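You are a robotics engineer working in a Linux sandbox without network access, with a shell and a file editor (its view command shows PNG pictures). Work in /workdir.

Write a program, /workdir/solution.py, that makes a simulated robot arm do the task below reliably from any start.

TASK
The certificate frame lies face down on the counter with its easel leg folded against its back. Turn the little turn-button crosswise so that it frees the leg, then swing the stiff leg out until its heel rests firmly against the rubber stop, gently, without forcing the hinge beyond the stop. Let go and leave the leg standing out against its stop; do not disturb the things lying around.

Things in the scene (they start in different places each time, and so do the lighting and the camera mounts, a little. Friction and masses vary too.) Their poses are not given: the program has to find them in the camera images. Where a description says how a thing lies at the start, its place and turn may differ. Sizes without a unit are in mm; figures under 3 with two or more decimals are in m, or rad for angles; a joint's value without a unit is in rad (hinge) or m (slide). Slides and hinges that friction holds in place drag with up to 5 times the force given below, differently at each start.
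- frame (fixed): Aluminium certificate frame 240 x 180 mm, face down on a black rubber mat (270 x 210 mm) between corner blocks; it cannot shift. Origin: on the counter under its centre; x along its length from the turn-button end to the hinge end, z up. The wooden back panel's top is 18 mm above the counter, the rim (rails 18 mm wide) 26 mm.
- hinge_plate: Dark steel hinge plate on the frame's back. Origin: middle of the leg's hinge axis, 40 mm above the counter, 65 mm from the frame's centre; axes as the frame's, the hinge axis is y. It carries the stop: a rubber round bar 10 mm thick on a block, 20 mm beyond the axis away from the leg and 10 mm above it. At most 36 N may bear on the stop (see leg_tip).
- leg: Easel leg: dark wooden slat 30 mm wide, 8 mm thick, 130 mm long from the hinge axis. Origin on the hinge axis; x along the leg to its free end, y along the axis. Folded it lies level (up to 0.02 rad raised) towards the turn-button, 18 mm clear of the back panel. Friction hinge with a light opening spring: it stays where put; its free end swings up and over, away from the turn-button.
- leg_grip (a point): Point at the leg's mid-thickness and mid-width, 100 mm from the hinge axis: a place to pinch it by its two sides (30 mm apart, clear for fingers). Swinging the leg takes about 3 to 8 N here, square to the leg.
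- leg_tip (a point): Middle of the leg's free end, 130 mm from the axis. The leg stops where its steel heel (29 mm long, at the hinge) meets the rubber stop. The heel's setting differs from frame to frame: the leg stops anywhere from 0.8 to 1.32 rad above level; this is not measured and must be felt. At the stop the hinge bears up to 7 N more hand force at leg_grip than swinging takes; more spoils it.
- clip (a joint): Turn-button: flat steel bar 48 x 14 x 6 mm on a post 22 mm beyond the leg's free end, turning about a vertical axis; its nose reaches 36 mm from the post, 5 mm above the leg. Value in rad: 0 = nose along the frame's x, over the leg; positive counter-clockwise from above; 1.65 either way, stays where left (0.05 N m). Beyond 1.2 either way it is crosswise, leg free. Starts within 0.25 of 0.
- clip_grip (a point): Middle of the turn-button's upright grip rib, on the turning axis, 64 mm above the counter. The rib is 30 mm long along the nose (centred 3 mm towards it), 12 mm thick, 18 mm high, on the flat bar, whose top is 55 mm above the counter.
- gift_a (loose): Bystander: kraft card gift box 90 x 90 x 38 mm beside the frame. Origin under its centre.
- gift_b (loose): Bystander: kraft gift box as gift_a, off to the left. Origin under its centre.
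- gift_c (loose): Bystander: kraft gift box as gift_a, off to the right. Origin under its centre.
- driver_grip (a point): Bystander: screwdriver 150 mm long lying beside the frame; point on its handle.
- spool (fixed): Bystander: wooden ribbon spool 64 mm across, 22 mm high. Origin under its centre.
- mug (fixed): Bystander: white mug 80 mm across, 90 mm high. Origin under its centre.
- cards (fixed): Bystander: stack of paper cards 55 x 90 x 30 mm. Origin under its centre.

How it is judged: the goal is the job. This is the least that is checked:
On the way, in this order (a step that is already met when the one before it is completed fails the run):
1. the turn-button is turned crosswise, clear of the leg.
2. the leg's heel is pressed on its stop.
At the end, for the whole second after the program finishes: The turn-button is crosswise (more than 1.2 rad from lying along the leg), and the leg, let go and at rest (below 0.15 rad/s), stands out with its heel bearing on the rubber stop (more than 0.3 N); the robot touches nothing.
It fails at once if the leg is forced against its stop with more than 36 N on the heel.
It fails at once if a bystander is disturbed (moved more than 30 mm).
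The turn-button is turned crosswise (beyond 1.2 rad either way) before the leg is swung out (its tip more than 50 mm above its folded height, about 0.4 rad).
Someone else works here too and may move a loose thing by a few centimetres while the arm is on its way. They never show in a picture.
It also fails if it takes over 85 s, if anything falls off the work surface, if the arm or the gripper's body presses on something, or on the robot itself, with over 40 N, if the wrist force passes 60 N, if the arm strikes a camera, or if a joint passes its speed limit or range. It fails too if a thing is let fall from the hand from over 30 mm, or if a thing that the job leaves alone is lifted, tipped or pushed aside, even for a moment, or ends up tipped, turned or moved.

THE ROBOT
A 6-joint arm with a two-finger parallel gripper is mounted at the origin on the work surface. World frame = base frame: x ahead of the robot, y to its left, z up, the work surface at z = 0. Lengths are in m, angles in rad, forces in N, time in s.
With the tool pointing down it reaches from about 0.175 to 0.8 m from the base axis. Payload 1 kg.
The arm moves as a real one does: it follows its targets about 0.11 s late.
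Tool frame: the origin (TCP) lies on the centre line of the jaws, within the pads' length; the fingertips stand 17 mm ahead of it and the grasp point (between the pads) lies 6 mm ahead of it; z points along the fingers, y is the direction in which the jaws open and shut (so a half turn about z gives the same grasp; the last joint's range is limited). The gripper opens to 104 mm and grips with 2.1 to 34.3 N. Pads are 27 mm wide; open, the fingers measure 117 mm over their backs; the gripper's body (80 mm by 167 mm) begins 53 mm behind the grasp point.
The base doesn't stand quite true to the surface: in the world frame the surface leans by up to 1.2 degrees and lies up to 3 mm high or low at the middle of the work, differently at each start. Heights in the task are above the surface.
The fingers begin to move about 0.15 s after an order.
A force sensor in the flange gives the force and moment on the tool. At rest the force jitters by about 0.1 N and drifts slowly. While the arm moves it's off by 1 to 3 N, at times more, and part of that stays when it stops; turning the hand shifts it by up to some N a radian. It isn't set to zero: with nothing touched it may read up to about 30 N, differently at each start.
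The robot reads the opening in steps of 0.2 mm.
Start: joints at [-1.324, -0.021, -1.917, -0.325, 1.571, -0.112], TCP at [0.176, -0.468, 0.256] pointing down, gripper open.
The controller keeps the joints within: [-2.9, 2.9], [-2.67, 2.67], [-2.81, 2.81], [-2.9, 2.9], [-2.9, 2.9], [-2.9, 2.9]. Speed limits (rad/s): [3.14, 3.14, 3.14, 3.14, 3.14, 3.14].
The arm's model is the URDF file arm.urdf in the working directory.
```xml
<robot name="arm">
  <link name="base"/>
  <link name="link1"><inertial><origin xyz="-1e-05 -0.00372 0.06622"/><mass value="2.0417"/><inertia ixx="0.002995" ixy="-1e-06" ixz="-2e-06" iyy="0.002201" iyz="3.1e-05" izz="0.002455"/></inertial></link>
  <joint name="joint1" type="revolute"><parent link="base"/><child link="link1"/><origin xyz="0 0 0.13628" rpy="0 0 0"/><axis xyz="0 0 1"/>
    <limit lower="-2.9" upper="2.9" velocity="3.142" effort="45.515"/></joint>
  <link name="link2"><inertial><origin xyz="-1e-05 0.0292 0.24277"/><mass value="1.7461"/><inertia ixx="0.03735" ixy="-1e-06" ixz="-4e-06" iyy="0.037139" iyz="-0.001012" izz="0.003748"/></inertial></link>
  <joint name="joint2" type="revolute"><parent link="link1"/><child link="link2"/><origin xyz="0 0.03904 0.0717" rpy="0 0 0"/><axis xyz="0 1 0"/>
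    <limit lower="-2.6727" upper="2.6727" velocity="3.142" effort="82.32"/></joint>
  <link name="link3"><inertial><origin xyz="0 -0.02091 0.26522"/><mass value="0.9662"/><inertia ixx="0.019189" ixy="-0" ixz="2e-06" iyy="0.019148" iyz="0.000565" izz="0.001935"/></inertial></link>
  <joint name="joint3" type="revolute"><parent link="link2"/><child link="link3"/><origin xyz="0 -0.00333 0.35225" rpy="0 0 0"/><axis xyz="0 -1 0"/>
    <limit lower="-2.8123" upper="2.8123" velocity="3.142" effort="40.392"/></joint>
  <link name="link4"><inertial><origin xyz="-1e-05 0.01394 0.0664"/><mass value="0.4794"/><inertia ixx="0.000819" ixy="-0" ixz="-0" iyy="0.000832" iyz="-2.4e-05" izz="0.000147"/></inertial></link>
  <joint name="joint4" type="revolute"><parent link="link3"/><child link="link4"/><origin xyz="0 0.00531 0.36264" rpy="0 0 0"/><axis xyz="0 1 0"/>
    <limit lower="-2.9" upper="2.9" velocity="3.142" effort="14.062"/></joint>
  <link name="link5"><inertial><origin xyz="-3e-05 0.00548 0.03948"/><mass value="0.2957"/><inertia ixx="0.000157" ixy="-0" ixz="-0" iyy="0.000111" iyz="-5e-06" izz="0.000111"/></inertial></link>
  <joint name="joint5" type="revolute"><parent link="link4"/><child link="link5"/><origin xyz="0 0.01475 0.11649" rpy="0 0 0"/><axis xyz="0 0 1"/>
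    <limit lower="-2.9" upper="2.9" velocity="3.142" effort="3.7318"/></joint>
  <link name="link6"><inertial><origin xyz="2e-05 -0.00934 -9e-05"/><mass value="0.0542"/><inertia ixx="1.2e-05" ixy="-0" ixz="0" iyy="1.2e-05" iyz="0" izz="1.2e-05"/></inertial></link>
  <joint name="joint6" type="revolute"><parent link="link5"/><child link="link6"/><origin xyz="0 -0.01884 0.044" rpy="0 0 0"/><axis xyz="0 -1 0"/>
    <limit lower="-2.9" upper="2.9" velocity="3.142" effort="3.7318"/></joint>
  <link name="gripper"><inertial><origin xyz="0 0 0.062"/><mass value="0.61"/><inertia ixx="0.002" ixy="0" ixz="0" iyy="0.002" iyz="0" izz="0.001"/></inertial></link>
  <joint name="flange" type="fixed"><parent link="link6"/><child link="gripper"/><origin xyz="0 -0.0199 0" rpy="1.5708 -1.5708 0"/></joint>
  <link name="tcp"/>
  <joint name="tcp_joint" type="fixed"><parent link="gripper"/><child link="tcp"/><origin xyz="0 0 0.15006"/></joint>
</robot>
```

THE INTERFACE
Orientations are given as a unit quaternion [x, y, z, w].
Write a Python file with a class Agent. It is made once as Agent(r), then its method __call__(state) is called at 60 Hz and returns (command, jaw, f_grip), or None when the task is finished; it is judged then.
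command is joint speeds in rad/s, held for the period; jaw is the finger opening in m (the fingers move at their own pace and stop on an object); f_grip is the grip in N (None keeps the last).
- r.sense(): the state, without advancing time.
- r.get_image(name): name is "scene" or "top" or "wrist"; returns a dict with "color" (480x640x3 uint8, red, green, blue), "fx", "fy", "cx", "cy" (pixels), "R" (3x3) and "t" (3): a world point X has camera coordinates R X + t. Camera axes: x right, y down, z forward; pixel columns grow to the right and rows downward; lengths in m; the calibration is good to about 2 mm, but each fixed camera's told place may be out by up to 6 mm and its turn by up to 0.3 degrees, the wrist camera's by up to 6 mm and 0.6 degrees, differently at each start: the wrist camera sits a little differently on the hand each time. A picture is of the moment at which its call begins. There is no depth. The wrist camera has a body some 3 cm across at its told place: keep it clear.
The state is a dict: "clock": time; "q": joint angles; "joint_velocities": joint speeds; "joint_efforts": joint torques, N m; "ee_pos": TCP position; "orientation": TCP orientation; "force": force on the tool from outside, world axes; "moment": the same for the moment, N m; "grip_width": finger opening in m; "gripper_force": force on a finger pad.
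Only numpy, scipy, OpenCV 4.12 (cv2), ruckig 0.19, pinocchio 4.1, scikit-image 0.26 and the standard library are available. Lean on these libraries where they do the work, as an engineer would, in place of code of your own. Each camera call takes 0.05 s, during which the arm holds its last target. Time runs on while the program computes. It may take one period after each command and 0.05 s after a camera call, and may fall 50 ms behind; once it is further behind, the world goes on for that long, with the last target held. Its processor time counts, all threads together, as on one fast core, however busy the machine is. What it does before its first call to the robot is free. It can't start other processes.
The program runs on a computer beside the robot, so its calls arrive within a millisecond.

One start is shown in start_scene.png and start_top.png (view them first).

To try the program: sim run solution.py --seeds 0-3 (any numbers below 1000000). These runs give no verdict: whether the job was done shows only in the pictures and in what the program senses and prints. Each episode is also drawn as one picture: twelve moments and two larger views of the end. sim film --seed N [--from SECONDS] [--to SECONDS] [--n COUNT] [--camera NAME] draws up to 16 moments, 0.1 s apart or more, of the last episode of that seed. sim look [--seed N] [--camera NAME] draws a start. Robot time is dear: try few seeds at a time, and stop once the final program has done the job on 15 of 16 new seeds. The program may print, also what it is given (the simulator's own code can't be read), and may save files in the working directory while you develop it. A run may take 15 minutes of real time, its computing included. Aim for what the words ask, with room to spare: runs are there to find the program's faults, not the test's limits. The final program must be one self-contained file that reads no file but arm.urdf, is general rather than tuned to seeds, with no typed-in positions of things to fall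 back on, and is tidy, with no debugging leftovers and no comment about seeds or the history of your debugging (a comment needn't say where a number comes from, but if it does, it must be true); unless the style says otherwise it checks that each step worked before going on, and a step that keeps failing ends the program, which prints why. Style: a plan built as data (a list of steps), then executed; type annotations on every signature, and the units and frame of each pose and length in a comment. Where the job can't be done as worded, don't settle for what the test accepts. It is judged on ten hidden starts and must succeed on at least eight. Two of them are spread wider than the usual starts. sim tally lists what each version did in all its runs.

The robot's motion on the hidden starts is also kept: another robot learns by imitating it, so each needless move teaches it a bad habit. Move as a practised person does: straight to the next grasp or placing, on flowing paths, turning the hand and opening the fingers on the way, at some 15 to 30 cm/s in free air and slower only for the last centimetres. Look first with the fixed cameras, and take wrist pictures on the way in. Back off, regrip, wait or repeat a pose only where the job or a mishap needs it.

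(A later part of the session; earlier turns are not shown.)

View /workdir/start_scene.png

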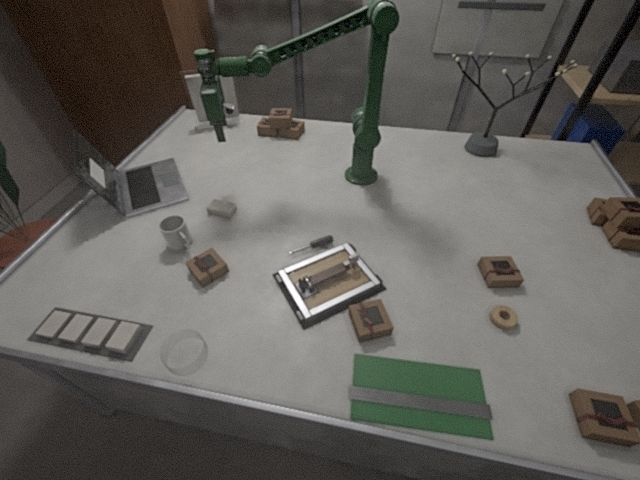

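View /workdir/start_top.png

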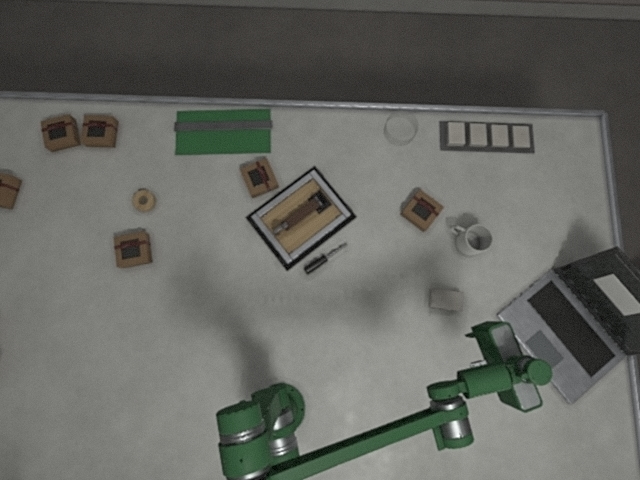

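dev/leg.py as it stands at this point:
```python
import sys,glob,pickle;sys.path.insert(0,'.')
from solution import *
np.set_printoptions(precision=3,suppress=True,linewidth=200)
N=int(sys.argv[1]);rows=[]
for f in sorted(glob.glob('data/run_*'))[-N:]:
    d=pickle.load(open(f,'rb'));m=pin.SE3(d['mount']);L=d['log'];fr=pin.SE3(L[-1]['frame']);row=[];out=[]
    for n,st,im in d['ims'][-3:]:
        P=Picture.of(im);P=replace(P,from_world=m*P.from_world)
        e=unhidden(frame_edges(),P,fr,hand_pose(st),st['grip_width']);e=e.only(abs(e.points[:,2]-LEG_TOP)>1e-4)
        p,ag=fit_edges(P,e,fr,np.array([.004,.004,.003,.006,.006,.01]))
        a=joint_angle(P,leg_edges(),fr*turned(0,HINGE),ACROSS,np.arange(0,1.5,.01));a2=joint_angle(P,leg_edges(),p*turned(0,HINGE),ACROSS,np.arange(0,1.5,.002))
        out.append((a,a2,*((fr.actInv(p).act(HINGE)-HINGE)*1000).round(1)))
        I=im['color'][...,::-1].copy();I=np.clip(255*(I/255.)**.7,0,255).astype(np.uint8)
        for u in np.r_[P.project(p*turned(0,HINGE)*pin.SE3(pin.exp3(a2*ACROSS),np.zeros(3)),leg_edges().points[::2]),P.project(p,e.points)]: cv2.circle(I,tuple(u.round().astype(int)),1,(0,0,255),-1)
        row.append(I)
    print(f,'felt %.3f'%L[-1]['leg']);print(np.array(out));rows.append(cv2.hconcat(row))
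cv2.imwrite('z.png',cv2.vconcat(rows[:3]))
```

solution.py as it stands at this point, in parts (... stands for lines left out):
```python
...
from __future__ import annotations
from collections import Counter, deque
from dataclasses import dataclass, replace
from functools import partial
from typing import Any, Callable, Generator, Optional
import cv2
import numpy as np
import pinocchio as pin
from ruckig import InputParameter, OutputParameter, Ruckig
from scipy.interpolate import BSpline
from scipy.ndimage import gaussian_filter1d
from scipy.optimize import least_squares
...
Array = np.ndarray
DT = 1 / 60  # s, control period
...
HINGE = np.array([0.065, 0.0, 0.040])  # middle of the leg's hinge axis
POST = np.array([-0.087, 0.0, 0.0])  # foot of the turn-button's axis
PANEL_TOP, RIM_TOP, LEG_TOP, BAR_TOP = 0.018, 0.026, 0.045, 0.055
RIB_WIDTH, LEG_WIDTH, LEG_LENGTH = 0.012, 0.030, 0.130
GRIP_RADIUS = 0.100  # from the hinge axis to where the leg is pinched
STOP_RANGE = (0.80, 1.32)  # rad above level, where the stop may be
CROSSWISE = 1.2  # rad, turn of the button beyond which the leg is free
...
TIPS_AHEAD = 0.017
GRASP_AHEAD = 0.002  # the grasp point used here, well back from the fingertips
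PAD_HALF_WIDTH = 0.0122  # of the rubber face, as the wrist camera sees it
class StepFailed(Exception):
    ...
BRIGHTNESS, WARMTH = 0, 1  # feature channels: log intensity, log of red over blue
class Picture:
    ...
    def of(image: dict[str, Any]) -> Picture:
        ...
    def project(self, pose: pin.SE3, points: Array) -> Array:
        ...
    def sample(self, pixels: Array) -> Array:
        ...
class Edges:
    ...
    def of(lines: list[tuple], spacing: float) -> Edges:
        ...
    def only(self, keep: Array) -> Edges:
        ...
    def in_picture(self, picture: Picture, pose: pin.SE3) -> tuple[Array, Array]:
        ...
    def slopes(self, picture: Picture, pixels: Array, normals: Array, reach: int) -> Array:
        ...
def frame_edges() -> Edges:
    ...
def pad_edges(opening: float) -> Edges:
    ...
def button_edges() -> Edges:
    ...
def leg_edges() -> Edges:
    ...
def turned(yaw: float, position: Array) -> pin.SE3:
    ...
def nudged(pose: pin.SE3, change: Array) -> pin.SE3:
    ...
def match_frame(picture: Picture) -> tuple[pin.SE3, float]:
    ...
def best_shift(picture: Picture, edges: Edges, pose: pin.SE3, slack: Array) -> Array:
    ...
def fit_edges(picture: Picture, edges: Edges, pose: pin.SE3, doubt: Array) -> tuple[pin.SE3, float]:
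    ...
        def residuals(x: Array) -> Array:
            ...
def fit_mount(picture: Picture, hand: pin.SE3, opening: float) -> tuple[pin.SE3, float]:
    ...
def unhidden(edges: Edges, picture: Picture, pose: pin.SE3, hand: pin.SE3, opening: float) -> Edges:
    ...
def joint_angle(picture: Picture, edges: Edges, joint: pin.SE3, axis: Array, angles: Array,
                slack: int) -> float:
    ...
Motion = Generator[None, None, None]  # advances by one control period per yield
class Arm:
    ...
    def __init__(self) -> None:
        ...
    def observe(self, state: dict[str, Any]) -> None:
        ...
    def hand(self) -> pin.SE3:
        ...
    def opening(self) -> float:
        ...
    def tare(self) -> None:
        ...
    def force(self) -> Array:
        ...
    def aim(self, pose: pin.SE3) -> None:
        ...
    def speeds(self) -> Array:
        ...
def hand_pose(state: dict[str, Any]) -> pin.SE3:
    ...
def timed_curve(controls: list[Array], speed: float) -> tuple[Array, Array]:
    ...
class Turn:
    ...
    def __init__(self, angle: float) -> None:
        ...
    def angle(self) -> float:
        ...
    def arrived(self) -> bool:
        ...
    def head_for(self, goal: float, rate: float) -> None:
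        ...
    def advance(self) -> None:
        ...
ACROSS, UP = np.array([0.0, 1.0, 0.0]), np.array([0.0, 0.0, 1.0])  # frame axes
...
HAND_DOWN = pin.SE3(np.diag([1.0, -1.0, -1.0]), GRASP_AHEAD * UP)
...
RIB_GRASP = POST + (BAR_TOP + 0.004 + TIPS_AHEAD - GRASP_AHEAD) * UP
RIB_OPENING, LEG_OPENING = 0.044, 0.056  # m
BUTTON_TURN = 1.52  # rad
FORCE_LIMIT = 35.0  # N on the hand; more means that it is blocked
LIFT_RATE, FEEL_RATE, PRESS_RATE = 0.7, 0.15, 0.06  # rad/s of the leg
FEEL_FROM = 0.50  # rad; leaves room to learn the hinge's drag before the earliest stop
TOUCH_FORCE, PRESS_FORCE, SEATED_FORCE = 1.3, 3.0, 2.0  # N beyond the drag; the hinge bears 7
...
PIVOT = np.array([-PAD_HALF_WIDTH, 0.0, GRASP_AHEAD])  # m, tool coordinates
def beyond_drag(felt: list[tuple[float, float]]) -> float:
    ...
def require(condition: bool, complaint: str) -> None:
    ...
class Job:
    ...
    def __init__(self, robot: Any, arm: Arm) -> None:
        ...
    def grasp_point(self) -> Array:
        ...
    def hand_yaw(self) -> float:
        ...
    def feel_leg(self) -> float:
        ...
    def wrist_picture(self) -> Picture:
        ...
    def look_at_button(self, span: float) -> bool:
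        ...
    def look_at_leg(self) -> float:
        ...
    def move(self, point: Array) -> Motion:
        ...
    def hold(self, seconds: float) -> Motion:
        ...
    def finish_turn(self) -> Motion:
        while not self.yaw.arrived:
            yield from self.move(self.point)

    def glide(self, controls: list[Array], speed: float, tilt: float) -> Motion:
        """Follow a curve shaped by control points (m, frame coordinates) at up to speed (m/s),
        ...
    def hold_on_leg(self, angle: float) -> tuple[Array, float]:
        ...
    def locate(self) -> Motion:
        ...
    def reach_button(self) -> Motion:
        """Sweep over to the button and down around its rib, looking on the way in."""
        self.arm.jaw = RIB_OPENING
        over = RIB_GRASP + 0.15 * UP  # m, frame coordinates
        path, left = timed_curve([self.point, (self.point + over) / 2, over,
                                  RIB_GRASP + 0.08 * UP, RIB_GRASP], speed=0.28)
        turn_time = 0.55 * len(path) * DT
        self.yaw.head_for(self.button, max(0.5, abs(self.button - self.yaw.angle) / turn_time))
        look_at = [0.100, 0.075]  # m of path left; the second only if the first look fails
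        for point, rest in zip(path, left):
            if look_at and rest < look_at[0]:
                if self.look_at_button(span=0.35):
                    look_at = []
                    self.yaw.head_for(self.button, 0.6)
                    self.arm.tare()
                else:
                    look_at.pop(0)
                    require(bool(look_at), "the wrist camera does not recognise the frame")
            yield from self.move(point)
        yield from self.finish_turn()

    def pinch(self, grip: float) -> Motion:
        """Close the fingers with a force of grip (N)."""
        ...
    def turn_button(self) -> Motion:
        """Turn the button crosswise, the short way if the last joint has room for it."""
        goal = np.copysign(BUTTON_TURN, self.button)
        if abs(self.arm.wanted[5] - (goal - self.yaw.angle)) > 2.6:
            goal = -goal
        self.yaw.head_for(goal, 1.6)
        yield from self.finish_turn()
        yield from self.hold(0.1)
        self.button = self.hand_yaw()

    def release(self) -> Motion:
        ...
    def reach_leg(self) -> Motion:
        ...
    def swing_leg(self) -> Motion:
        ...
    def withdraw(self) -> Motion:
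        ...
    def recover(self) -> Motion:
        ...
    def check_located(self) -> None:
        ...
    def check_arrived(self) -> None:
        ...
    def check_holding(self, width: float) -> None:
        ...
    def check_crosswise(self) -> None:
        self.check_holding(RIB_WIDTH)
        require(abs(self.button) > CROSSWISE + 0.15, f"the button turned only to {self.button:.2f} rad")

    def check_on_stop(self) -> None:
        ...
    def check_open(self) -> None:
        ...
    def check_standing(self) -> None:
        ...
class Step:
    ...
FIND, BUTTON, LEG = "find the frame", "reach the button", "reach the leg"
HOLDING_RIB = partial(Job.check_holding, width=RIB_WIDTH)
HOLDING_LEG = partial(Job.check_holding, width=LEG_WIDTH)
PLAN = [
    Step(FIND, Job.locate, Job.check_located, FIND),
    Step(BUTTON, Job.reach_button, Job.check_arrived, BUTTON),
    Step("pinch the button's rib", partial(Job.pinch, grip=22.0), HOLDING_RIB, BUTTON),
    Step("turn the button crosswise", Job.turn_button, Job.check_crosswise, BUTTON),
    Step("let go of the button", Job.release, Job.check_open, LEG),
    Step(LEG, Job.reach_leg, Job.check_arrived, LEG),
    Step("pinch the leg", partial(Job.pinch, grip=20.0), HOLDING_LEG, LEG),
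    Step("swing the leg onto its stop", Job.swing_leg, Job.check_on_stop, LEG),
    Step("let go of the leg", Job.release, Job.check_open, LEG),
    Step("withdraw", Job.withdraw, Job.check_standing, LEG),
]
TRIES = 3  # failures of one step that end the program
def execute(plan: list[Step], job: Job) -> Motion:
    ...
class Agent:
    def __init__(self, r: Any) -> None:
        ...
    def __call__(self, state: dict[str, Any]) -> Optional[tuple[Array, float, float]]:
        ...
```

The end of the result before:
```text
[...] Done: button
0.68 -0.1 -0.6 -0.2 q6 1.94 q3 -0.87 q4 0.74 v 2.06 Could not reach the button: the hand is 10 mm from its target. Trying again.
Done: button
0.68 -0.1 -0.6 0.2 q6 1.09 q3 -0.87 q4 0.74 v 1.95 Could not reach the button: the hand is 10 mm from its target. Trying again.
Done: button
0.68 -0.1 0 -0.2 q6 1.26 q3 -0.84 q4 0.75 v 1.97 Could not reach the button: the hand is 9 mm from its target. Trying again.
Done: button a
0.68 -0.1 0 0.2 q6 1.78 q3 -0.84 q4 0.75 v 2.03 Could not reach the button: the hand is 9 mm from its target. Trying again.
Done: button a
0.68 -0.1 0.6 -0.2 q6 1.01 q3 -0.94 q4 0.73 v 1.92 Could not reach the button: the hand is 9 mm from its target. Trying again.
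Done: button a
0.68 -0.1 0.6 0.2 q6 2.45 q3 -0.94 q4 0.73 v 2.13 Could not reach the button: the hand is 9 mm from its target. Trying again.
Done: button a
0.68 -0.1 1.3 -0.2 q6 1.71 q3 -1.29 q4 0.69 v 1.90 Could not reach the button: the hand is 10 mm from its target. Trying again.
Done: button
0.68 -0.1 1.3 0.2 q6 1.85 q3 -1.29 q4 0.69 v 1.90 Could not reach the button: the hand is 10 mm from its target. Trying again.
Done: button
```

```bash
cd /workdir; python - <<'E'
import pickle,glob,numpy as np
for f in sorted(glob.glob('data/run_*'))[-4:]:
    L=pickle.load(open(f,'rb'))['log'];n=[l['name'] for l in L]
    print([((L[i]['gp']-L[i]['point'])*1e3).round(1).tolist() for i in (n.index(2),n.index(3),n.index(6),n.index(7))])
s=open('solution.py').read()
a='''        yield from self.finish_turn()
        yield from self.hold(0.1)
        self.button = self.hand_yaw()
'''
assert a in s
s=s.replace(a,'''        while not self.yaw.arrived:
            yield from self.move(self.point)
            self.check_holding(RIB_WIDTH)
            self.button = self.hand_yaw()
''').replace('''        self.check_holding(RIB_WIDTH)
        require(abs(self.button)''','''        require(abs(self.button)''')
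open('solution.py','w').write(s)
E
cat > dev/fault.py <<'E'

_B=Agent
class Agent(_B):
    f1=f2=False
    def __call__(s,st):
        j=s.job
        if not s.f1 and s.arm.touching and abs(j.button)>.6: s.f1=True; s.arm.jaw=.03
        if not s.f2 and j.leg>.85: s.f2=True; s.arm.jaw=.05
        return super().__call__(st)
E
cat solution.py dev/logger.py dev/fault.py > dev/fault_test.py; sim run dev/fault_test.py --seeds 7; python dev/leg.py 1
```

```text
[[0.6, -0.6, 0.5], [0.7, -0.3, -0.3], [1.5, -0.3, 1.7], [1.8, -0.4, 0.9]]
[[0.4, -0.9, 0.5], [0.5, -0.2, -0.3], [1.2, -1.3, 1.5], [1.4, -0.5, 0.7]]
[[0.4, -0.1, 0.6], [0.4, -0.1, -0.3], [0.9, -0.3, 1.4], [1.1, -0.3, 0.6]]
[[0.4, -0.3, 0.3], [0.5, -0.1, -0.4], [0.9, 0.0, 1.4], [1.1, -0.2, 0.5]]
seed 7: ran (31.62 s, 0.09 s of it while the program computed)
  peaks (forces smoothed over 0.04 s; joint_speed as a share of its limit): {'wrist_N': 14.5, 'joint_speed': 0.66}
  printed:
    Could not turn the button crosswise: the fingers are 15 mm apart, not 12. Trying again.
    Could not swing the leg onto its stop: the fingers are 33 mm apart, not 30. Trying again.
    Done: button at -1.49 rad, leg on its stop at about 1.35 rad.
seed 7 drawn, picture: /workdir/pics/film_20_7.png
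1 run
Traceback (most recent call last):
  File "/workdir/dev/leg.py", line 11, in <module>
    a=joint_angle(P,leg_edges(),fr*turned(0,HINGE),ACROSS,np.arange(0,1.5,.01));a2=joint_angle(P,leg_edges(),p*turned(0,HINGE),ACROSS,np.arange(0,1.5,.002))
TypeError: joint_angle() missing 1 required positional argument: 'slack'
```

View /workdir/pics/film_20_7.png

```bash
cd /workdir; sed -i 's/np.arange(0,1.5,.01))/np.arange(0,1.5,.01),5)/; s/np.arange(0,1.5,.002))/np.arange(0,1.5,.002),3)/' dev/leg.py; python dev/leg.py 1; python dev/plot.py 1; cat solution.py
```

View /workdir/z.png

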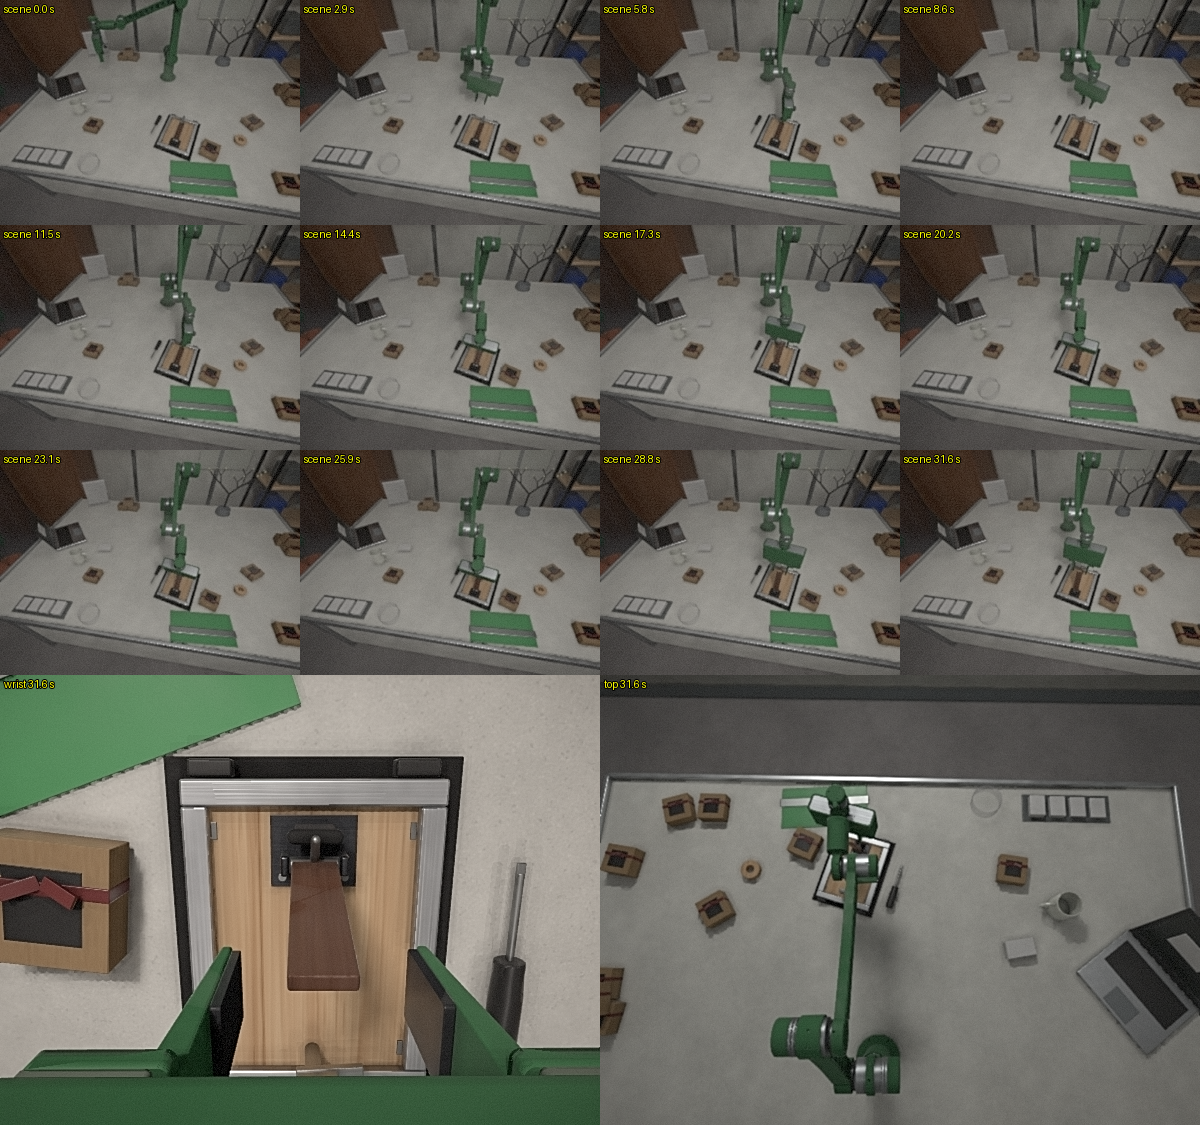

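```text
data/run_1799217924_587_103.pkl felt 1.355
[[ 1.43   1.406  1.2   -0.3    1.8  ]
 [ 1.36   1.37  -0.    -1.2    1.6  ]
 [ 1.36   1.372 -0.    -1.2    1.7  ]]
"""Free a certificate frame's easel leg and swing it out against its stop.

The top camera finds the frame, the wrist camera refines its pose on the way in, and the
stop is found by feel. Units are m, rad, N and s throughout. Coordinate frames:
  world  the robot's base;
  frame  under the certificate frame's centre, x towards the hinge, z up;
  tool   at the TCP, z along the fingers, y along the jaws' travel;
  camera x right, y down, z forward.
"""
from __future__ import annotations

from collections import Counter, deque
from dataclasses import dataclass, replace
from functools import partial
from typing import Any, Callable, Generator, Optional

import cv2
import numpy as np
import pinocchio as pin
from ruckig import InputParameter, OutputParameter, Ruckig
from scipy.interpolate import BSpline
from scipy.ndimage import gaussian_filter1d
from scipy.optimize import least_squares

cv2.setNumThreads(1)

Array = np.ndarray
DT = 1 / 60  # s, control period

# The certificate frame; points and lengths in m, frame coordinates.
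HINGE = np.array([0.065, 0.0, 0.040])  # middle of the leg's hinge axis
POST = np.array([-0.087, 0.0, 0.0])  # foot of the turn-button's axis
PANEL_TOP, RIM_TOP, LEG_TOP, BAR_TOP = 0.018, 0.026, 0.045, 0.055
RIB_WIDTH, LEG_WIDTH, LEG_LENGTH = 0.012, 0.030, 0.130
GRIP_RADIUS = 0.100  # from the hinge axis to where the leg is pinched
STOP_RANGE = (0.80, 1.32)  # rad above level, where the stop may be
CROSSWISE = 1.2  # rad, turn of the button beyond which the leg is free

# The hand; lengths in m, tool coordinates.
TIPS_AHEAD = 0.017
GRASP_AHEAD = 0.002  # the grasp point used here, well back from the fingertips
PAD_HALF_WIDTH = 0.0122  # of the rubber face, as the wrist camera sees it


class StepFailed(Exception):
    """A step did not work; the message says why."""


# ---------------------------------------------------------------- vision

BRIGHTNESS, WARMTH = 0, 1  # feature channels: log intensity, log of red over blue


@dataclass(frozen=True)
class Picture:
    features: Array  # 480 x 640 x 2
    focal: Array  # px
    centre: Array  # px
    from_world: pin.SE3  # world to camera, m

    @staticmethod
    def of(image: dict[str, Any]) -> Picture:
        rgb = cv2.GaussianBlur(image["color"].astype(np.float32), (0, 0), 0.8) + 25.0
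        red, green, blue = cv2.split(rgb)
        features = cv2.merge([cv2.log(red + green + blue), cv2.log(red / blue)])
        return Picture(features, np.array([image["fx"], image["fy"]]),
                       np.array([image["cx"], image["cy"]]),
                       pin.SE3(np.array(image["R"]), np.array(image["t"])))

    def project(self, pose: pin.SE3, points: Array) -> Array:
        """Pixels of points (m, body coordinates) of a body at a world pose."""
        seen = self.from_world * pose
        local = points @ seen.rotation.T + seen.translation
        return local[..., :2] / local[..., 2:] * self.focal + self.centre

    def sample(self, pixels: Array) -> Array:
        """Features at a two-dimensional grid of pixels."""
        return cv2.remap(self.features, pixels.astype(np.float32), None, cv2.INTER_LINEAR,
                         borderMode=cv2.BORDER_REPLICATE)


@dataclass(frozen=True)
class Edges:
    """Points on a body's edges; across each, one feature rises in a known direction."""
    points: Array  # n x 3, m, body coordinates
    along: Array  # n x 3, unit vector along the edge
    rising: Array  # n x 3, unit vector towards the higher feature value
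    channel: Array  # n

    @staticmethod
    def of(lines: list[tuple], spacing: float) -> Edges:
        """Lines are (start, end, rising direction, channel); lengths in m, body coordinates."""
        rows = []
        for start, end, rising, channel in lines:
            span = np.subtract(end, start)
            length = np.linalg.norm(span)
            for point in np.linspace(start, end, max(3, round(length / spacing))):
                rows.append((point, span / length, np.array(rising, float), channel))
        return Edges(*map(np.array, zip(*rows)))

    def only(self, keep: Array) -> Edges:
        return Edges(self.points[keep], self.along[keep], self.rising[keep], self.channel[keep])

    def in_picture(self, picture: Picture, pose: pin.SE3) -> tuple[Array, Array]:
        """Pixels and rising unit normals of the edge points for a world pose of the body."""
        pixels = picture.project(pose, self.points)
        along = picture.project(pose, self.points + 1e-3 * self.along) - pixels
        rising = picture.project(pose, self.points + 1e-3 * self.rising) - pixels
        normals = along[:, ::-1] * [1, -1] / np.linalg.norm(along, axis=1, keepdims=True)
        return pixels, normals * np.sign(np.sum(normals * rising, axis=1, keepdims=True))

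    def slopes(self, picture: Picture, pixels: Array, normals: Array, reach: int) -> Array:
        """Feature slope (per px) at -reach..reach px along each normal."""
        steps = np.arange(-reach, reach + 1)[:, None]
        values = picture.sample(pixels[:, None] + steps * normals[:, None])
        return gaussian_filter1d(values[np.arange(len(pixels)), :, self.channel], 0.8, order=1)


def frame_edges() -> Edges:
    """Outlines of mat, rim and folded leg; m, frame coordinates."""
    lines = []
    for s in (-1, 1):
        lines += [
            ((-0.130, s * 0.105, 0.002), (0.130, s * 0.105, 0.002), (0, s, 0), BRIGHTNESS),
            ((s * 0.135, -0.035, 0.002), (s * 0.135, 0.035, 0.002), (s, 0, 0), BRIGHTNESS),
            ((-0.115, s * 0.090, RIM_TOP), (0.115, s * 0.090, RIM_TOP), (0, -s, 0), BRIGHTNESS),
            ((s * 0.120, -0.085, RIM_TOP), (s * 0.120, 0.085, RIM_TOP), (-s, 0, 0), BRIGHTNESS),
            ((s * 0.102, -0.065, RIM_TOP), (s * 0.102, 0.065, RIM_TOP), (-s, 0, 0), WARMTH),
            ((-0.060, s * 0.015, LEG_TOP), (0.035, s * 0.015, LEG_TOP), (0, s, 0), BRIGHTNESS),
            ((-0.065, s * 0.009, LEG_TOP), (-0.065, s * 0.014, LEG_TOP), (-1, 0, 0), BRIGHTNESS),
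        ]
    return Edges.of(lines, 0.006)


def pad_edges(opening: float) -> Edges:
    """Outline of the pads against the counter; m, tool coordinates."""
    x, z = PAD_HALF_WIDTH, TIPS_AHEAD
    lines = []
    for s in (-1, 1):
        y = s * opening / 2
        lines += [((-x + 0.002, y, z), (x - 0.002, y, z), (0, -s, 0), BRIGHTNESS),
                  ((-x, y, z - 0.002), (-x, y, z - 0.016), (0, -s, 0), BRIGHTNESS)]
    return Edges.of(lines, 0.001)


def button_edges() -> Edges:
    """Sides of the turn-button's nose; m, from the post's foot, x along the nose."""
    lines = []
    for s in (-1, 1):
        lines += [((0.024, s * 0.007, BAR_TOP), (0.035, s * 0.007, BAR_TOP), (0, -s, 0), BRIGHTNESS),
                  ((0.000, s * 0.007, BAR_TOP), (0.035, s * 0.007, BAR_TOP), (0, s, 0), WARMTH)]
    return Edges.of(lines, 0.001)


def leg_edges() -> Edges:
    """Sides and free end of the leg; m, from the hinge, in the frame's axes when folded."""
    y, end = LEG_WIDTH / 2, -LEG_LENGTH
    lines = [((-0.09, s * y, 0.004), (end, s * y, 0.004), (0, s, 0), BRIGHTNESS) for s in (-1, 1)]
    lines.append(((end, -y, -0.004), (end, y, -0.004), (-1, 0, -1), BRIGHTNESS))
    return Edges.of(lines, 0.001)


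def turned(yaw: float, position: Array) -> pin.SE3:
    """Pose at a position (m), turned by yaw (rad) about z."""
    return pin.SE3(pin.rpy.rpyToMatrix(0.0, 0.0, yaw), np.asarray(position, float))


def nudged(pose: pin.SE3, change: Array) -> pin.SE3:
    """Pose after a shift (m) and a rotation vector (rad), both in its own axes."""
    return pose * pin.SE3(pin.exp3(change[3:]), change[:3])


def match_frame(picture: Picture) -> tuple[pin.SE3, float]:
    """Rough world pose of the frame and its match score, from a plan view of the counter."""
    cell, half = 0.005, 36  # m, cells
    xs, ys = np.arange(0.05, 1.0, cell), np.arange(-0.65, 0.65, cell)  # m, world
    grid = np.stack(np.broadcast_arrays(xs[None], ys[:, None], PANEL_TOP), axis=-1)
    plan = cv2.split(picture.sample(picture.project(pin.SE3.Identity(), grid)))
    patches = [  # centre x, half length, half width (m, frame); features relative to the counter
        (0.0, 0.135, 0.105, (-1.2, 0.0)),  # mat
        (0.0, 0.120, 0.090, (0.0, 0.0)),  # rim
        (0.0, 0.102, 0.072, (-0.3, 0.6)),  # panel
        (0.0, 0.065, 0.015, (-0.8, 0.4)),  # leg
        (0.075, 0.022, 0.030, (-1.1, 0.0)),  # hinge plate
    ]
    u, v = np.meshgrid(*[np.arange(-half, half + 1) * cell] * 2)
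    matches = []
    for yaw in np.radians(np.arange(-180, 180, 6)):
        x, y = u * np.cos(yaw) + v * np.sin(yaw), v * np.cos(yaw) - u * np.sin(yaw)
        template = np.zeros((*u.shape, 2), np.float32)
        for centre, length, width, look in patches:
            template[(abs(x - centre) < length) & (abs(y) < width)] = look
        scores = sum(cv2.matchTemplate(seen, wanted, cv2.TM_CCOEFF_NORMED)
                     for seen, wanted in zip(plan, cv2.split(template))) / 2
        _, score, _, (i, j) = cv2.minMaxLoc(scores)
        matches.append((score, yaw, xs[i + half], ys[j + half]))
    score, yaw, x, y = max(matches)
    return turned(yaw, [x, y, 0.0]), score


def best_shift(picture: Picture, edges: Edges, pose: pin.SE3, slack: Array) -> Array:
    """Shift of a body (m, its own axes, within +-slack) that lays its edges on the picture's."""
    pixels, normals = edges.in_picture(picture, pose)
    gains = np.array([np.sum((picture.project(pose, edges.points + step) - pixels) * normals, axis=1)
                      for step in np.diag(slack)])  # px across each edge for a full shift
    reach = int(abs(gains).sum(axis=0).max()) + 2
    slopes = gaussian_filter1d(edges.slopes(picture, pixels, normals, reach).clip(0, 0.2),
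                               max(0.5, reach / 30))
    shifts = np.mgrid[-1:1:21j, -1:1:21j, -1:1:5j].reshape(3, -1).T
    cells = (np.einsum("sk,kn->sn", shifts, gains) + reach + 0.5).astype(int)
    cells += np.arange(len(pixels)) * slopes.shape[1]
    return shifts[slopes.take(cells).sum(axis=1).argmax()] * slack


def fit_edges(picture: Picture, edges: Edges, pose: pin.SE3, doubt: Array) -> tuple[pin.SE3, float]:
    """Refine a body's world pose; also returns the share of edge points that agree with it.

    doubt is the standard deviation of the given pose (m and rad, the body's own axes).
    """
    change = np.zeros(6)  # in units of doubt
    change[:3] = best_shift(picture, edges, pose, 2 * doubt[:3]) / doubt[:3]
    pixels, normals = edges.in_picture(picture, nudged(pose, change * doubt))
    for reach in (6, 4, 3):
        slopes = edges.slopes(picture, pixels, normals, reach)
        rows, peak = np.arange(len(pixels)), slopes[:, 1:-1].argmax(axis=1) + 1
        before, top, after = (slopes[rows, peak + k] for k in (-1, 0, 1))
        sharp = (top > 0.015) & (top >= before) & (top > after)
        offset = peak - reach + 0.5 * (before - after) / np.minimum(before - 2 * top + after, -1e-9)
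        found = (pixels + offset[:, None] * normals)[sharp]
        points, across = edges.points[sharp], normals[sharp]

        def residuals(x: Array) -> Array:
            miss = np.sum((picture.project(nudged(pose, x * doubt), points) - found) * across, axis=1)
            return np.concatenate([np.arcsinh(miss) / (1 + miss ** 2) ** 0.1, x])

        change = least_squares(residuals, change, method="lm", xtol=1e-3, ftol=1e-3).x
        pixels, normals = edges.in_picture(picture, nudged(pose, change * doubt))
    agreeing = np.sum(abs(residuals(change)[:-6]) < 1.0)
    return nudged(pose, change * doubt), agreeing / len(pixels)


def fit_mount(picture: Picture, hand: pin.SE3, opening: float) -> tuple[pin.SE3, float]:
    """Map from the told to the true wrist camera coordinates, found from the finger pads."""
    pads, seen = pad_edges(opening), picture.from_world * hand
    pads = Edges(pads.points @ seen.rotation.T + seen.translation, pads.along @ seen.rotation.T,
                 pads.rising @ seen.rotation.T, pads.channel)
    doubt = np.array([0.004] * 3 + [0.005] * 3)  # m, rad, camera axes
    same = pin.SE3.Identity()
    return fit_edges(replace(picture, from_world=same), pads, same, doubt)


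def unhidden(edges: Edges, picture: Picture, pose: pin.SE3, hand: pin.SE3, opening: float) -> Edges:
    """The edge points of a body that lie in a wrist picture, clear of the hand (world poses)."""
    u, v = picture.project(pose, edges.points).T
    keep = (u > 10) & (u < 630) & (v > 10) & (v < 360)
    for s in (-1, 1):
        finger = np.array([(x, s * (opening / 2 + y), z) for x in (-0.017, 0.017)
                           for y in (-0.004, 0.012) for z in (-0.04, TIPS_AHEAD + 0.003)])
        outline = cv2.convexHull(picture.project(hand, finger).astype(np.float32))
        keep &= [cv2.pointPolygonTest(outline, pixel, False) < 0 for pixel in zip(u, v)]
    return edges.only(keep)


def joint_angle(picture: Picture, edges: Edges, joint: pin.SE3, axis: Array, angles: Array,
                slack: int) -> float:
    """Which of the angles (rad) about the axis of a joint (world pose) best explains a picture.

    The edges may lie up to slack (px) from where they are expected.
    """
    scores = []
    for angle in angles:
        pixels, normals = edges.in_picture(picture, joint * pin.SE3(pin.exp3(angle * axis), np.zeros(3)))
        scores.append(edges.slopes(picture, pixels, normals, slack).max(axis=1).clip(0, 0.1).sum())
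    return float(angles[np.argmax(gaussian_filter1d(np.array(scores), 1.0))])


# ---------------------------------------------------------------- arm

Motion = Generator[None, None, None]  # advances by one control period per yield


class Arm:
    """Tracks a TCP pose with joint speeds and reports what the hand feels."""

    def __init__(self) -> None:
        self.model = pin.buildModelFromUrdf("arm.urdf")
        self.data = self.model.createData()
        self.tcp = self.model.getFrameId("tcp")
        self.state: dict[str, Any] = {}
        self.jaw, self.grip = 0.104, 15.0  # m, N
        self.touching = False  # True while the hand holds something
        self.wanted = np.zeros(6)  # rad, joints for the wanted pose
        self.sent = np.zeros(6)  # rad, integral of the speeds sent
        self.history: deque[Array] = deque(maxlen=4)  # rad, wanted joints over the servo's delay
        self.expected = np.zeros(6)  # rad, the wanted joints after the servo's lag
        self.trim = np.zeros(6)  # rad, makes up for sag and joint friction
        self.readings: deque[Array] = deque(maxlen=5)  # N, world axes
        self.offset = np.zeros(3)  # N, world axes

    def observe(self, state: dict[str, Any]) -> None:
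        if not self.state:
            self.wanted, self.sent, self.expected = (np.array(state["q"]) for _ in range(3))
            self.history.extend([self.wanted] * 4)
< truncated lines 308-444 >
...ss Job:
    """The actions and checks that the plan is made of.

    The hand's target is given in frame coordinates: the grasp point (m), the yaw about the
    vertical (rad), and the tilt about the hinge's direction (rad, 0 with the fingers down).
    """

    def __init__(self, robot: Any, arm: Arm) -> None:
        self.robot, self.arm = robot, arm
        self.frame_edges, self.button_edges, self.leg_edges = frame_edges(), button_edges(), leg_edges()
        self.mount = pin.SE3.Identity()  # told to true wrist camera coordinates
        self.frame = pin.SE3.Identity()  # world pose, best estimate
        self.followed = [self.frame, self.frame]  # that estimate, smoothed once and twice
        self.located = False
        self.button, self.leg = 0.0, 0.0  # rad, as last seen or felt
        self.point, self.yaw, self.tilt = np.zeros(3), Turn(0.0), 0.0  # the hand's target

    # -- sensing

    def grasp_point(self) -> Array:
        """Measured grasp point; m, frame coordinates."""
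        return self.frame.actInv(self.arm.hand.act(np.array([0.0, 0.0, GRASP_AHEAD])))

    def hand_yaw(self) -> float:
        """Measured turn of the hand; rad, frame coordinates."""
        x, y, _ = self.frame.rotation.T @ self.arm.hand.rotation[:, 0]
        return float(np.arctan2(y, x))

    def feel_leg(self) -> float:
        """Update the held leg's angle; returns the hand's pull (N) square to the leg."""
        x, _, z = self.frame.actInv(self.arm.hand.act(PIVOT)) - HINGE
        self.leg = float(np.arctan2(z, -x))
        opening_way = self.frame.rotation @ [np.sin(self.leg), 0.0, np.cos(self.leg)]  # world axes
        return float(-self.arm.force() @ opening_way)

    def wrist_picture(self) -> Picture:
        picture = Picture.of(self.robot.get_image("wrist"))
        return replace(picture, from_world=self.mount * picture.from_world)

    def look_at_button(self, span: float) -> bool:
        """Refine the frame's pose, and the button's turn within span (rad) of its last value."""
        picture = self.wrist_picture()
        edges = unhidden(self.frame_edges, picture, self.frame, self.arm.hand, self.arm.opening)
        if len(edges.points) < 60:
            return False
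        doubt = np.array([0.008, 0.008, 0.004, 0.006, 0.006, 0.02])  # m, rad, frame axes
        pose, agreement = fit_edges(picture, edges, self.frame, doubt)
        if agreement < 0.55:
            return False
        self.frame = pose
        self.button = joint_angle(picture, self.button_edges, pose * turned(0.0, POST), UP,
                                  self.button + np.arange(-span, span + 0.01, 0.025), slack=2)
        return True

    def look_at_leg(self) -> float:
        """The leg's angle (rad) in a wrist picture."""
        return joint_angle(self.wrist_picture(), self.leg_edges, self.frame * turned(0.0, HINGE),
                           ACROSS, np.arange(0.0, 1.5, 0.02), slack=5)

    # -- moving

    def move(self, point: Array) -> Motion:
        """Aim the hand for one period, easing in any new estimate of the frame's pose."""
        self.point = point
        self.yaw.advance()
        self.followed[0] = pin.SE3.Interpolate(self.followed[0], self.frame, 0.15)
        self.followed[1] = pin.SE3.Interpolate(self.followed[1], self.followed[0], 0.15)
        target = pin.SE3(pin.rpy.rpyToMatrix(0.0, self.tilt, self.yaw.angle), point)
        self.arm.aim(self.followed[1] * target * HAND_DOWN)
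        yield
        require(np.linalg.norm(self.arm.force()) < FORCE_LIMIT, "the hand is blocked")

    def hold(self, seconds: float) -> Motion:
        for _ in range(round(seconds / DT)):
            yield from self.move(self.point)

    def finish_turn(self) -> Motion:
        while not self.yaw.arrived:
            yield from self.move(self.point)

    def glide(self, controls: list[Array], speed: float, tilt: float) -> Motion:
        """Follow a curve shaped by control points (m, frame coordinates) at up to speed (m/s),
        arriving with the given tilt (rad)."""
        path, left = timed_curve([self.point, *controls], speed)
        change = self.tilt - tilt
        for point, rest in zip(path, left):
            self.tilt = tilt + change * rest / left[0]
            yield from self.move(point)

    def hold_on_leg(self, angle: float) -> tuple[Array, float]:
        """Grasp point (m, frame coordinates) and tilt (rad) that hold the leg at angle (rad).

        The hand turns with the leg at first, which keeps the leg well within the pads. It then
        keeps its tilt and lets the leg pivot: the arm could not reach round much further, and
        the force sensor is steadiest in a hand that does not turn.
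        """
        distance = np.linalg.norm(self.frame.act(HINGE)[:2])  # m from the base axis
        most, blend = np.interp(distance, [0.69, 0.78], [FEEL_FROM, 0.15]), 0.025  # rad
        tilt = most - blend * np.logaddexp(0.0, (most - angle) / blend)
        pivot = HINGE + pin.exp3(angle * ACROSS) @ [PIVOT[0] - GRIP_RADIUS, 0.0, 0.0]
        return pivot - pin.exp3(tilt * ACROSS) @ [PIVOT[0], 0.0, 0.0], float(tilt)

    # -- actions

    def locate(self) -> Motion:
        """Calibrate the wrist camera on the fingers and find the frame with a fixed camera."""
        mount, agreement = fit_mount(Picture.of(self.robot.get_image("wrist")),
                                     self.arm.hand, self.arm.opening)
        if agreement > 0.7:
            self.mount = mount
        doubt = np.array([0.008, 0.008, 0.002, 0.004, 0.004, 0.05])  # m, rad, frame axes
        for camera in ("top", "scene"):
            picture = Picture.of(self.robot.get_image(camera))
            pose, score = match_frame(picture)
            self.frame, agreement = fit_edges(picture, self.frame_edges, pose, doubt)
            self.located = score > 0.45 and agreement > 0.6
            if self.located:
                break
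        self.point, self.yaw = self.grasp_point(), Turn(self.hand_yaw())
        self.followed = [self.arm.hand * (turned(self.yaw.angle, self.point) * HAND_DOWN).inverse()] * 2
        self.arm.tare()
        yield

    def reach_button(self) -> Motion:
        """Sweep over to the button and down around its rib, looking on the way in."""
        self.arm.jaw = RIB_OPENING
        over = RIB_GRASP + 0.15 * UP  # m, frame coordinates
        path, left = timed_curve([self.point, (self.point + over) / 2, over,
                                  RIB_GRASP + 0.08 * UP, RIB_GRASP], speed=0.28)
        turn_time = 0.55 * len(path) * DT
        self.yaw.head_for(self.button, max(0.5, abs(self.button - self.yaw.angle) / turn_time))
        look_at = [0.100, 0.075]  # m of path left; the second only if the first look fails
        for point, rest in zip(path, left):
            if look_at and rest < look_at[0]:
                if self.look_at_button(span=0.35):
                    look_at = []
                    self.yaw.head_for(self.button, 0.6)
                    self.arm.tare()
                else:
                    look_at.pop(0)
                    require(bool(look_at), "the wrist camera does not recognise the frame")
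            yield from self.move(point)
        yield from self.finish_turn()

    def pinch(self, grip: float) -> Motion:
        """Close the fingers with a force of grip (N)."""
        self.arm.jaw, self.arm.grip = 0.0, grip
        yield from self.hold(0.15)  # the fingers start late, and the arm settles meanwhile
        self.arm.tare()
        self.arm.touching = True
        for _ in range(round(1.0 / DT)):
            if self.arm.state["gripper_force"] > 0.8 * grip:
                break
            yield from self.move(self.point)
        yield from self.hold(0.05)

    def turn_button(self) -> Motion:
        """Turn the button crosswise, the short way if the last joint has room for it."""
        goal = np.copysign(BUTTON_TURN, self.button)
        if abs(self.arm.wanted[5] - (goal - self.yaw.angle)) > 2.6:
            goal = -goal
        self.yaw.head_for(goal, 1.6)
        while not self.yaw.arrived:
            yield from self.move(self.point)
            self.check_holding(RIB_WIDTH)
            self.button = self.hand_yaw()

    def release(self) -> Motion:
        self.arm.jaw = LEG_OPENING
        for _ in range(round(1.0 / DT)):
            if self.arm.opening > LEG_OPENING - 0.01:
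                break
            yield from self.move(self.point)
        self.arm.touching = False

    def reach_leg(self) -> Motion:
        """Hop over the rib and down around the leg, turning the hand back on the way."""
        self.arm.tare()
        goal, tilt = self.hold_on_leg(self.leg)
        self.yaw.head_for(0.0, 2.0)
        yield from self.glide([self.point + 0.045 * UP, goal + 0.075 * UP, goal], speed=0.11, tilt=tilt)
        yield from self.finish_turn()

    def swing_leg(self) -> Motion:
        """Raise the leg until its heel is felt to press on the stop."""
        angle, rate = self.leg, 0.0  # rad, rad/s of the hand's target about the hinge
        felt: list[tuple[float, float]] = []  # leg angle (rad) and pull (N)
        backing = angle > FEEL_FROM  # a leg picked up again goes back to where feeling starts
        resting = 0  # periods for which the pressure has kept up with the hand at rest
        while resting < 15:
            pull = self.feel_leg()
            self.check_holding(LEG_WIDTH)
            require(self.leg < STOP_RANGE[1] + 0.15, "no stop was felt")
            backing = backing and angle > FEEL_FROM - 0.1
            if backing:
                wanted = -LIFT_RATE / 2
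            elif angle < FEEL_FROM:
                wanted = LIFT_RATE
            elif self.leg < FEEL_FROM + 0.1:
                wanted = FEEL_RATE
            else:
                felt.append((self.leg, pull))
                extra = beyond_drag(felt)
                resting = resting + 1 if extra > (SEATED_FORCE if resting else PRESS_FORCE) else 0
                wanted = 0.0 if resting else PRESS_RATE if extra > TOUCH_FORCE else FEEL_RATE
            rate += np.clip(wanted - rate, -3.0 * DT, 2.0 * DT)
            angle += rate * DT
            point, self.tilt = self.hold_on_leg(angle)
            yield from self.move(point)

    def withdraw(self) -> Motion:
        """Rise clear of the leg's tip, straightening the hand."""
        self.arm.tare()
        yield from self.glide([self.point + 0.07 * UP], speed=0.15, tilt=0.0)
        yield from self.hold(0.15)

    def recover(self) -> Motion:
        """After a mishap: let go, rise, and look afresh at what the hand was working on."""
        if not self.located:
            return
        self.arm.tare()
        self.yaw.head_for(self.yaw.angle, 2.0)
        yield from self.release()
        self.arm.tare()
        height = max(self.point[2] + 0.05, 0.19)  # m, frame coordinates
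        yield from self.glide([np.array([*self.point[:2], height])], speed=0.15, tilt=0.0)
        self.yaw.head_for(0.0, 2.0)
        yield from self.finish_turn()
        yield from self.hold(0.2)
        if abs(self.button) > CROSSWISE:
            self.leg = self.look_at_leg()
        else:
            self.look_at_button(span=1.0)

    # -- checks

    def check_located(self) -> None:
        require(self.located, "no fixed camera shows the frame")

    def check_arrived(self) -> None:
        miss = np.linalg.norm(self.grasp_point() - self.point)  # m
        require(miss < 0.008, f"the hand is {miss * 1000:.0f} mm from its target")

    def check_holding(self, width: float) -> None:
        """The fingers must be shut on something of the given width (m)."""
        require(abs(self.arm.opening - width) < 0.003,
                f"the fingers are {self.arm.opening * 1000:.0f} mm apart, not {width * 1000:.0f}")

    def check_crosswise(self) -> None:
        require(abs(self.button) > CROSSWISE + 0.15, f"the button turned only to {self.button:.2f} rad")

    def check_on_stop(self) -> None:
        require(self.leg > STOP_RANGE[0] - 0.05, f"the leg jammed at {self.leg:.2f} rad")

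    def check_open(self) -> None:
        require(self.arm.opening > LEG_OPENING - 0.012, "the fingers did not open")

    def check_standing(self) -> None:
        seen = self.look_at_leg()
        require(seen > self.leg - 0.2, f"the leg fell back from {self.leg:.2f} to {seen:.2f} rad")


# ---------------------------------------------------------------- the plan

@dataclass(frozen=True)
class Step:
    name: str
    action: Callable[[Job], Motion]
    check: Callable[[Job], None]  # raises StepFailed unless the action worked
    retry_from: str  # the step to go back to after a failure


FIND, BUTTON, LEG = "find the frame", "reach the button", "reach the leg"
HOLDING_RIB = partial(Job.check_holding, width=RIB_WIDTH)
HOLDING_LEG = partial(Job.check_holding, width=LEG_WIDTH)
PLAN = [
    Step(FIND, Job.locate, Job.check_located, FIND),
    Step(BUTTON, Job.reach_button, Job.check_arrived, BUTTON),
    Step("pinch the button's rib", partial(Job.pinch, grip=22.0), HOLDING_RIB, BUTTON),
    Step("turn the button crosswise", Job.turn_button, Job.check_crosswise, BUTTON),
    Step("let go of the button", Job.release, Job.check_open, LEG),
    Step(LEG, Job.reach_leg, Job.check_arrived, LEG),
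    Step("pinch the leg", partial(Job.pinch, grip=20.0), HOLDING_LEG, LEG),
    Step("swing the leg onto its stop", Job.swing_leg, Job.check_on_stop, LEG),
    Step("let go of the leg", Job.release, Job.check_open, LEG),
    Step("withdraw", Job.withdraw, Job.check_standing, LEG),
]
TRIES = 3  # failures of one step that end the program


def execute(plan: list[Step], job: Job) -> Motion:
    """Run the steps in order, going back after a failure until a step has used up its tries."""
    names = [step.name for step in plan]
    failures: Counter[str] = Counter()
    index, mishap = 0, False
    while index < len(plan):
        step = plan[index]
        try:
            if mishap:
                yield from job.recover()
            yield from step.action(job)
            step.check(job)
            index, mishap = index + 1, False
        except StepFailed as why:
            failures[step.name] += 1
            if failures[step.name] == TRIES:
                print(f"Giving up: could not {step.name}: {why}.")
                return
            print(f"Could not {step.name}: {why}. Trying again.")
            index, mishap = names.index(step.retry_from), True
    print(f"Done: button at {job.button:.2f} rad, leg on its stop at about {job.leg:.2f} rad.")


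class Agent:
    def __init__(self, r: Any) -> None:
        self.arm = Arm()
        self.job = Job(r, self.arm)
        self.motion = execute(PLAN, self.job)

    def __call__(self, state: dict[str, Any]) -> Optional[tuple[Array, float, float]]:
        self.arm.observe(state)
        try:
            next(self.motion)
        except StopIteration:
            return None
        return self.arm.speeds(), self.arm.jaw, self.arm.grip
```

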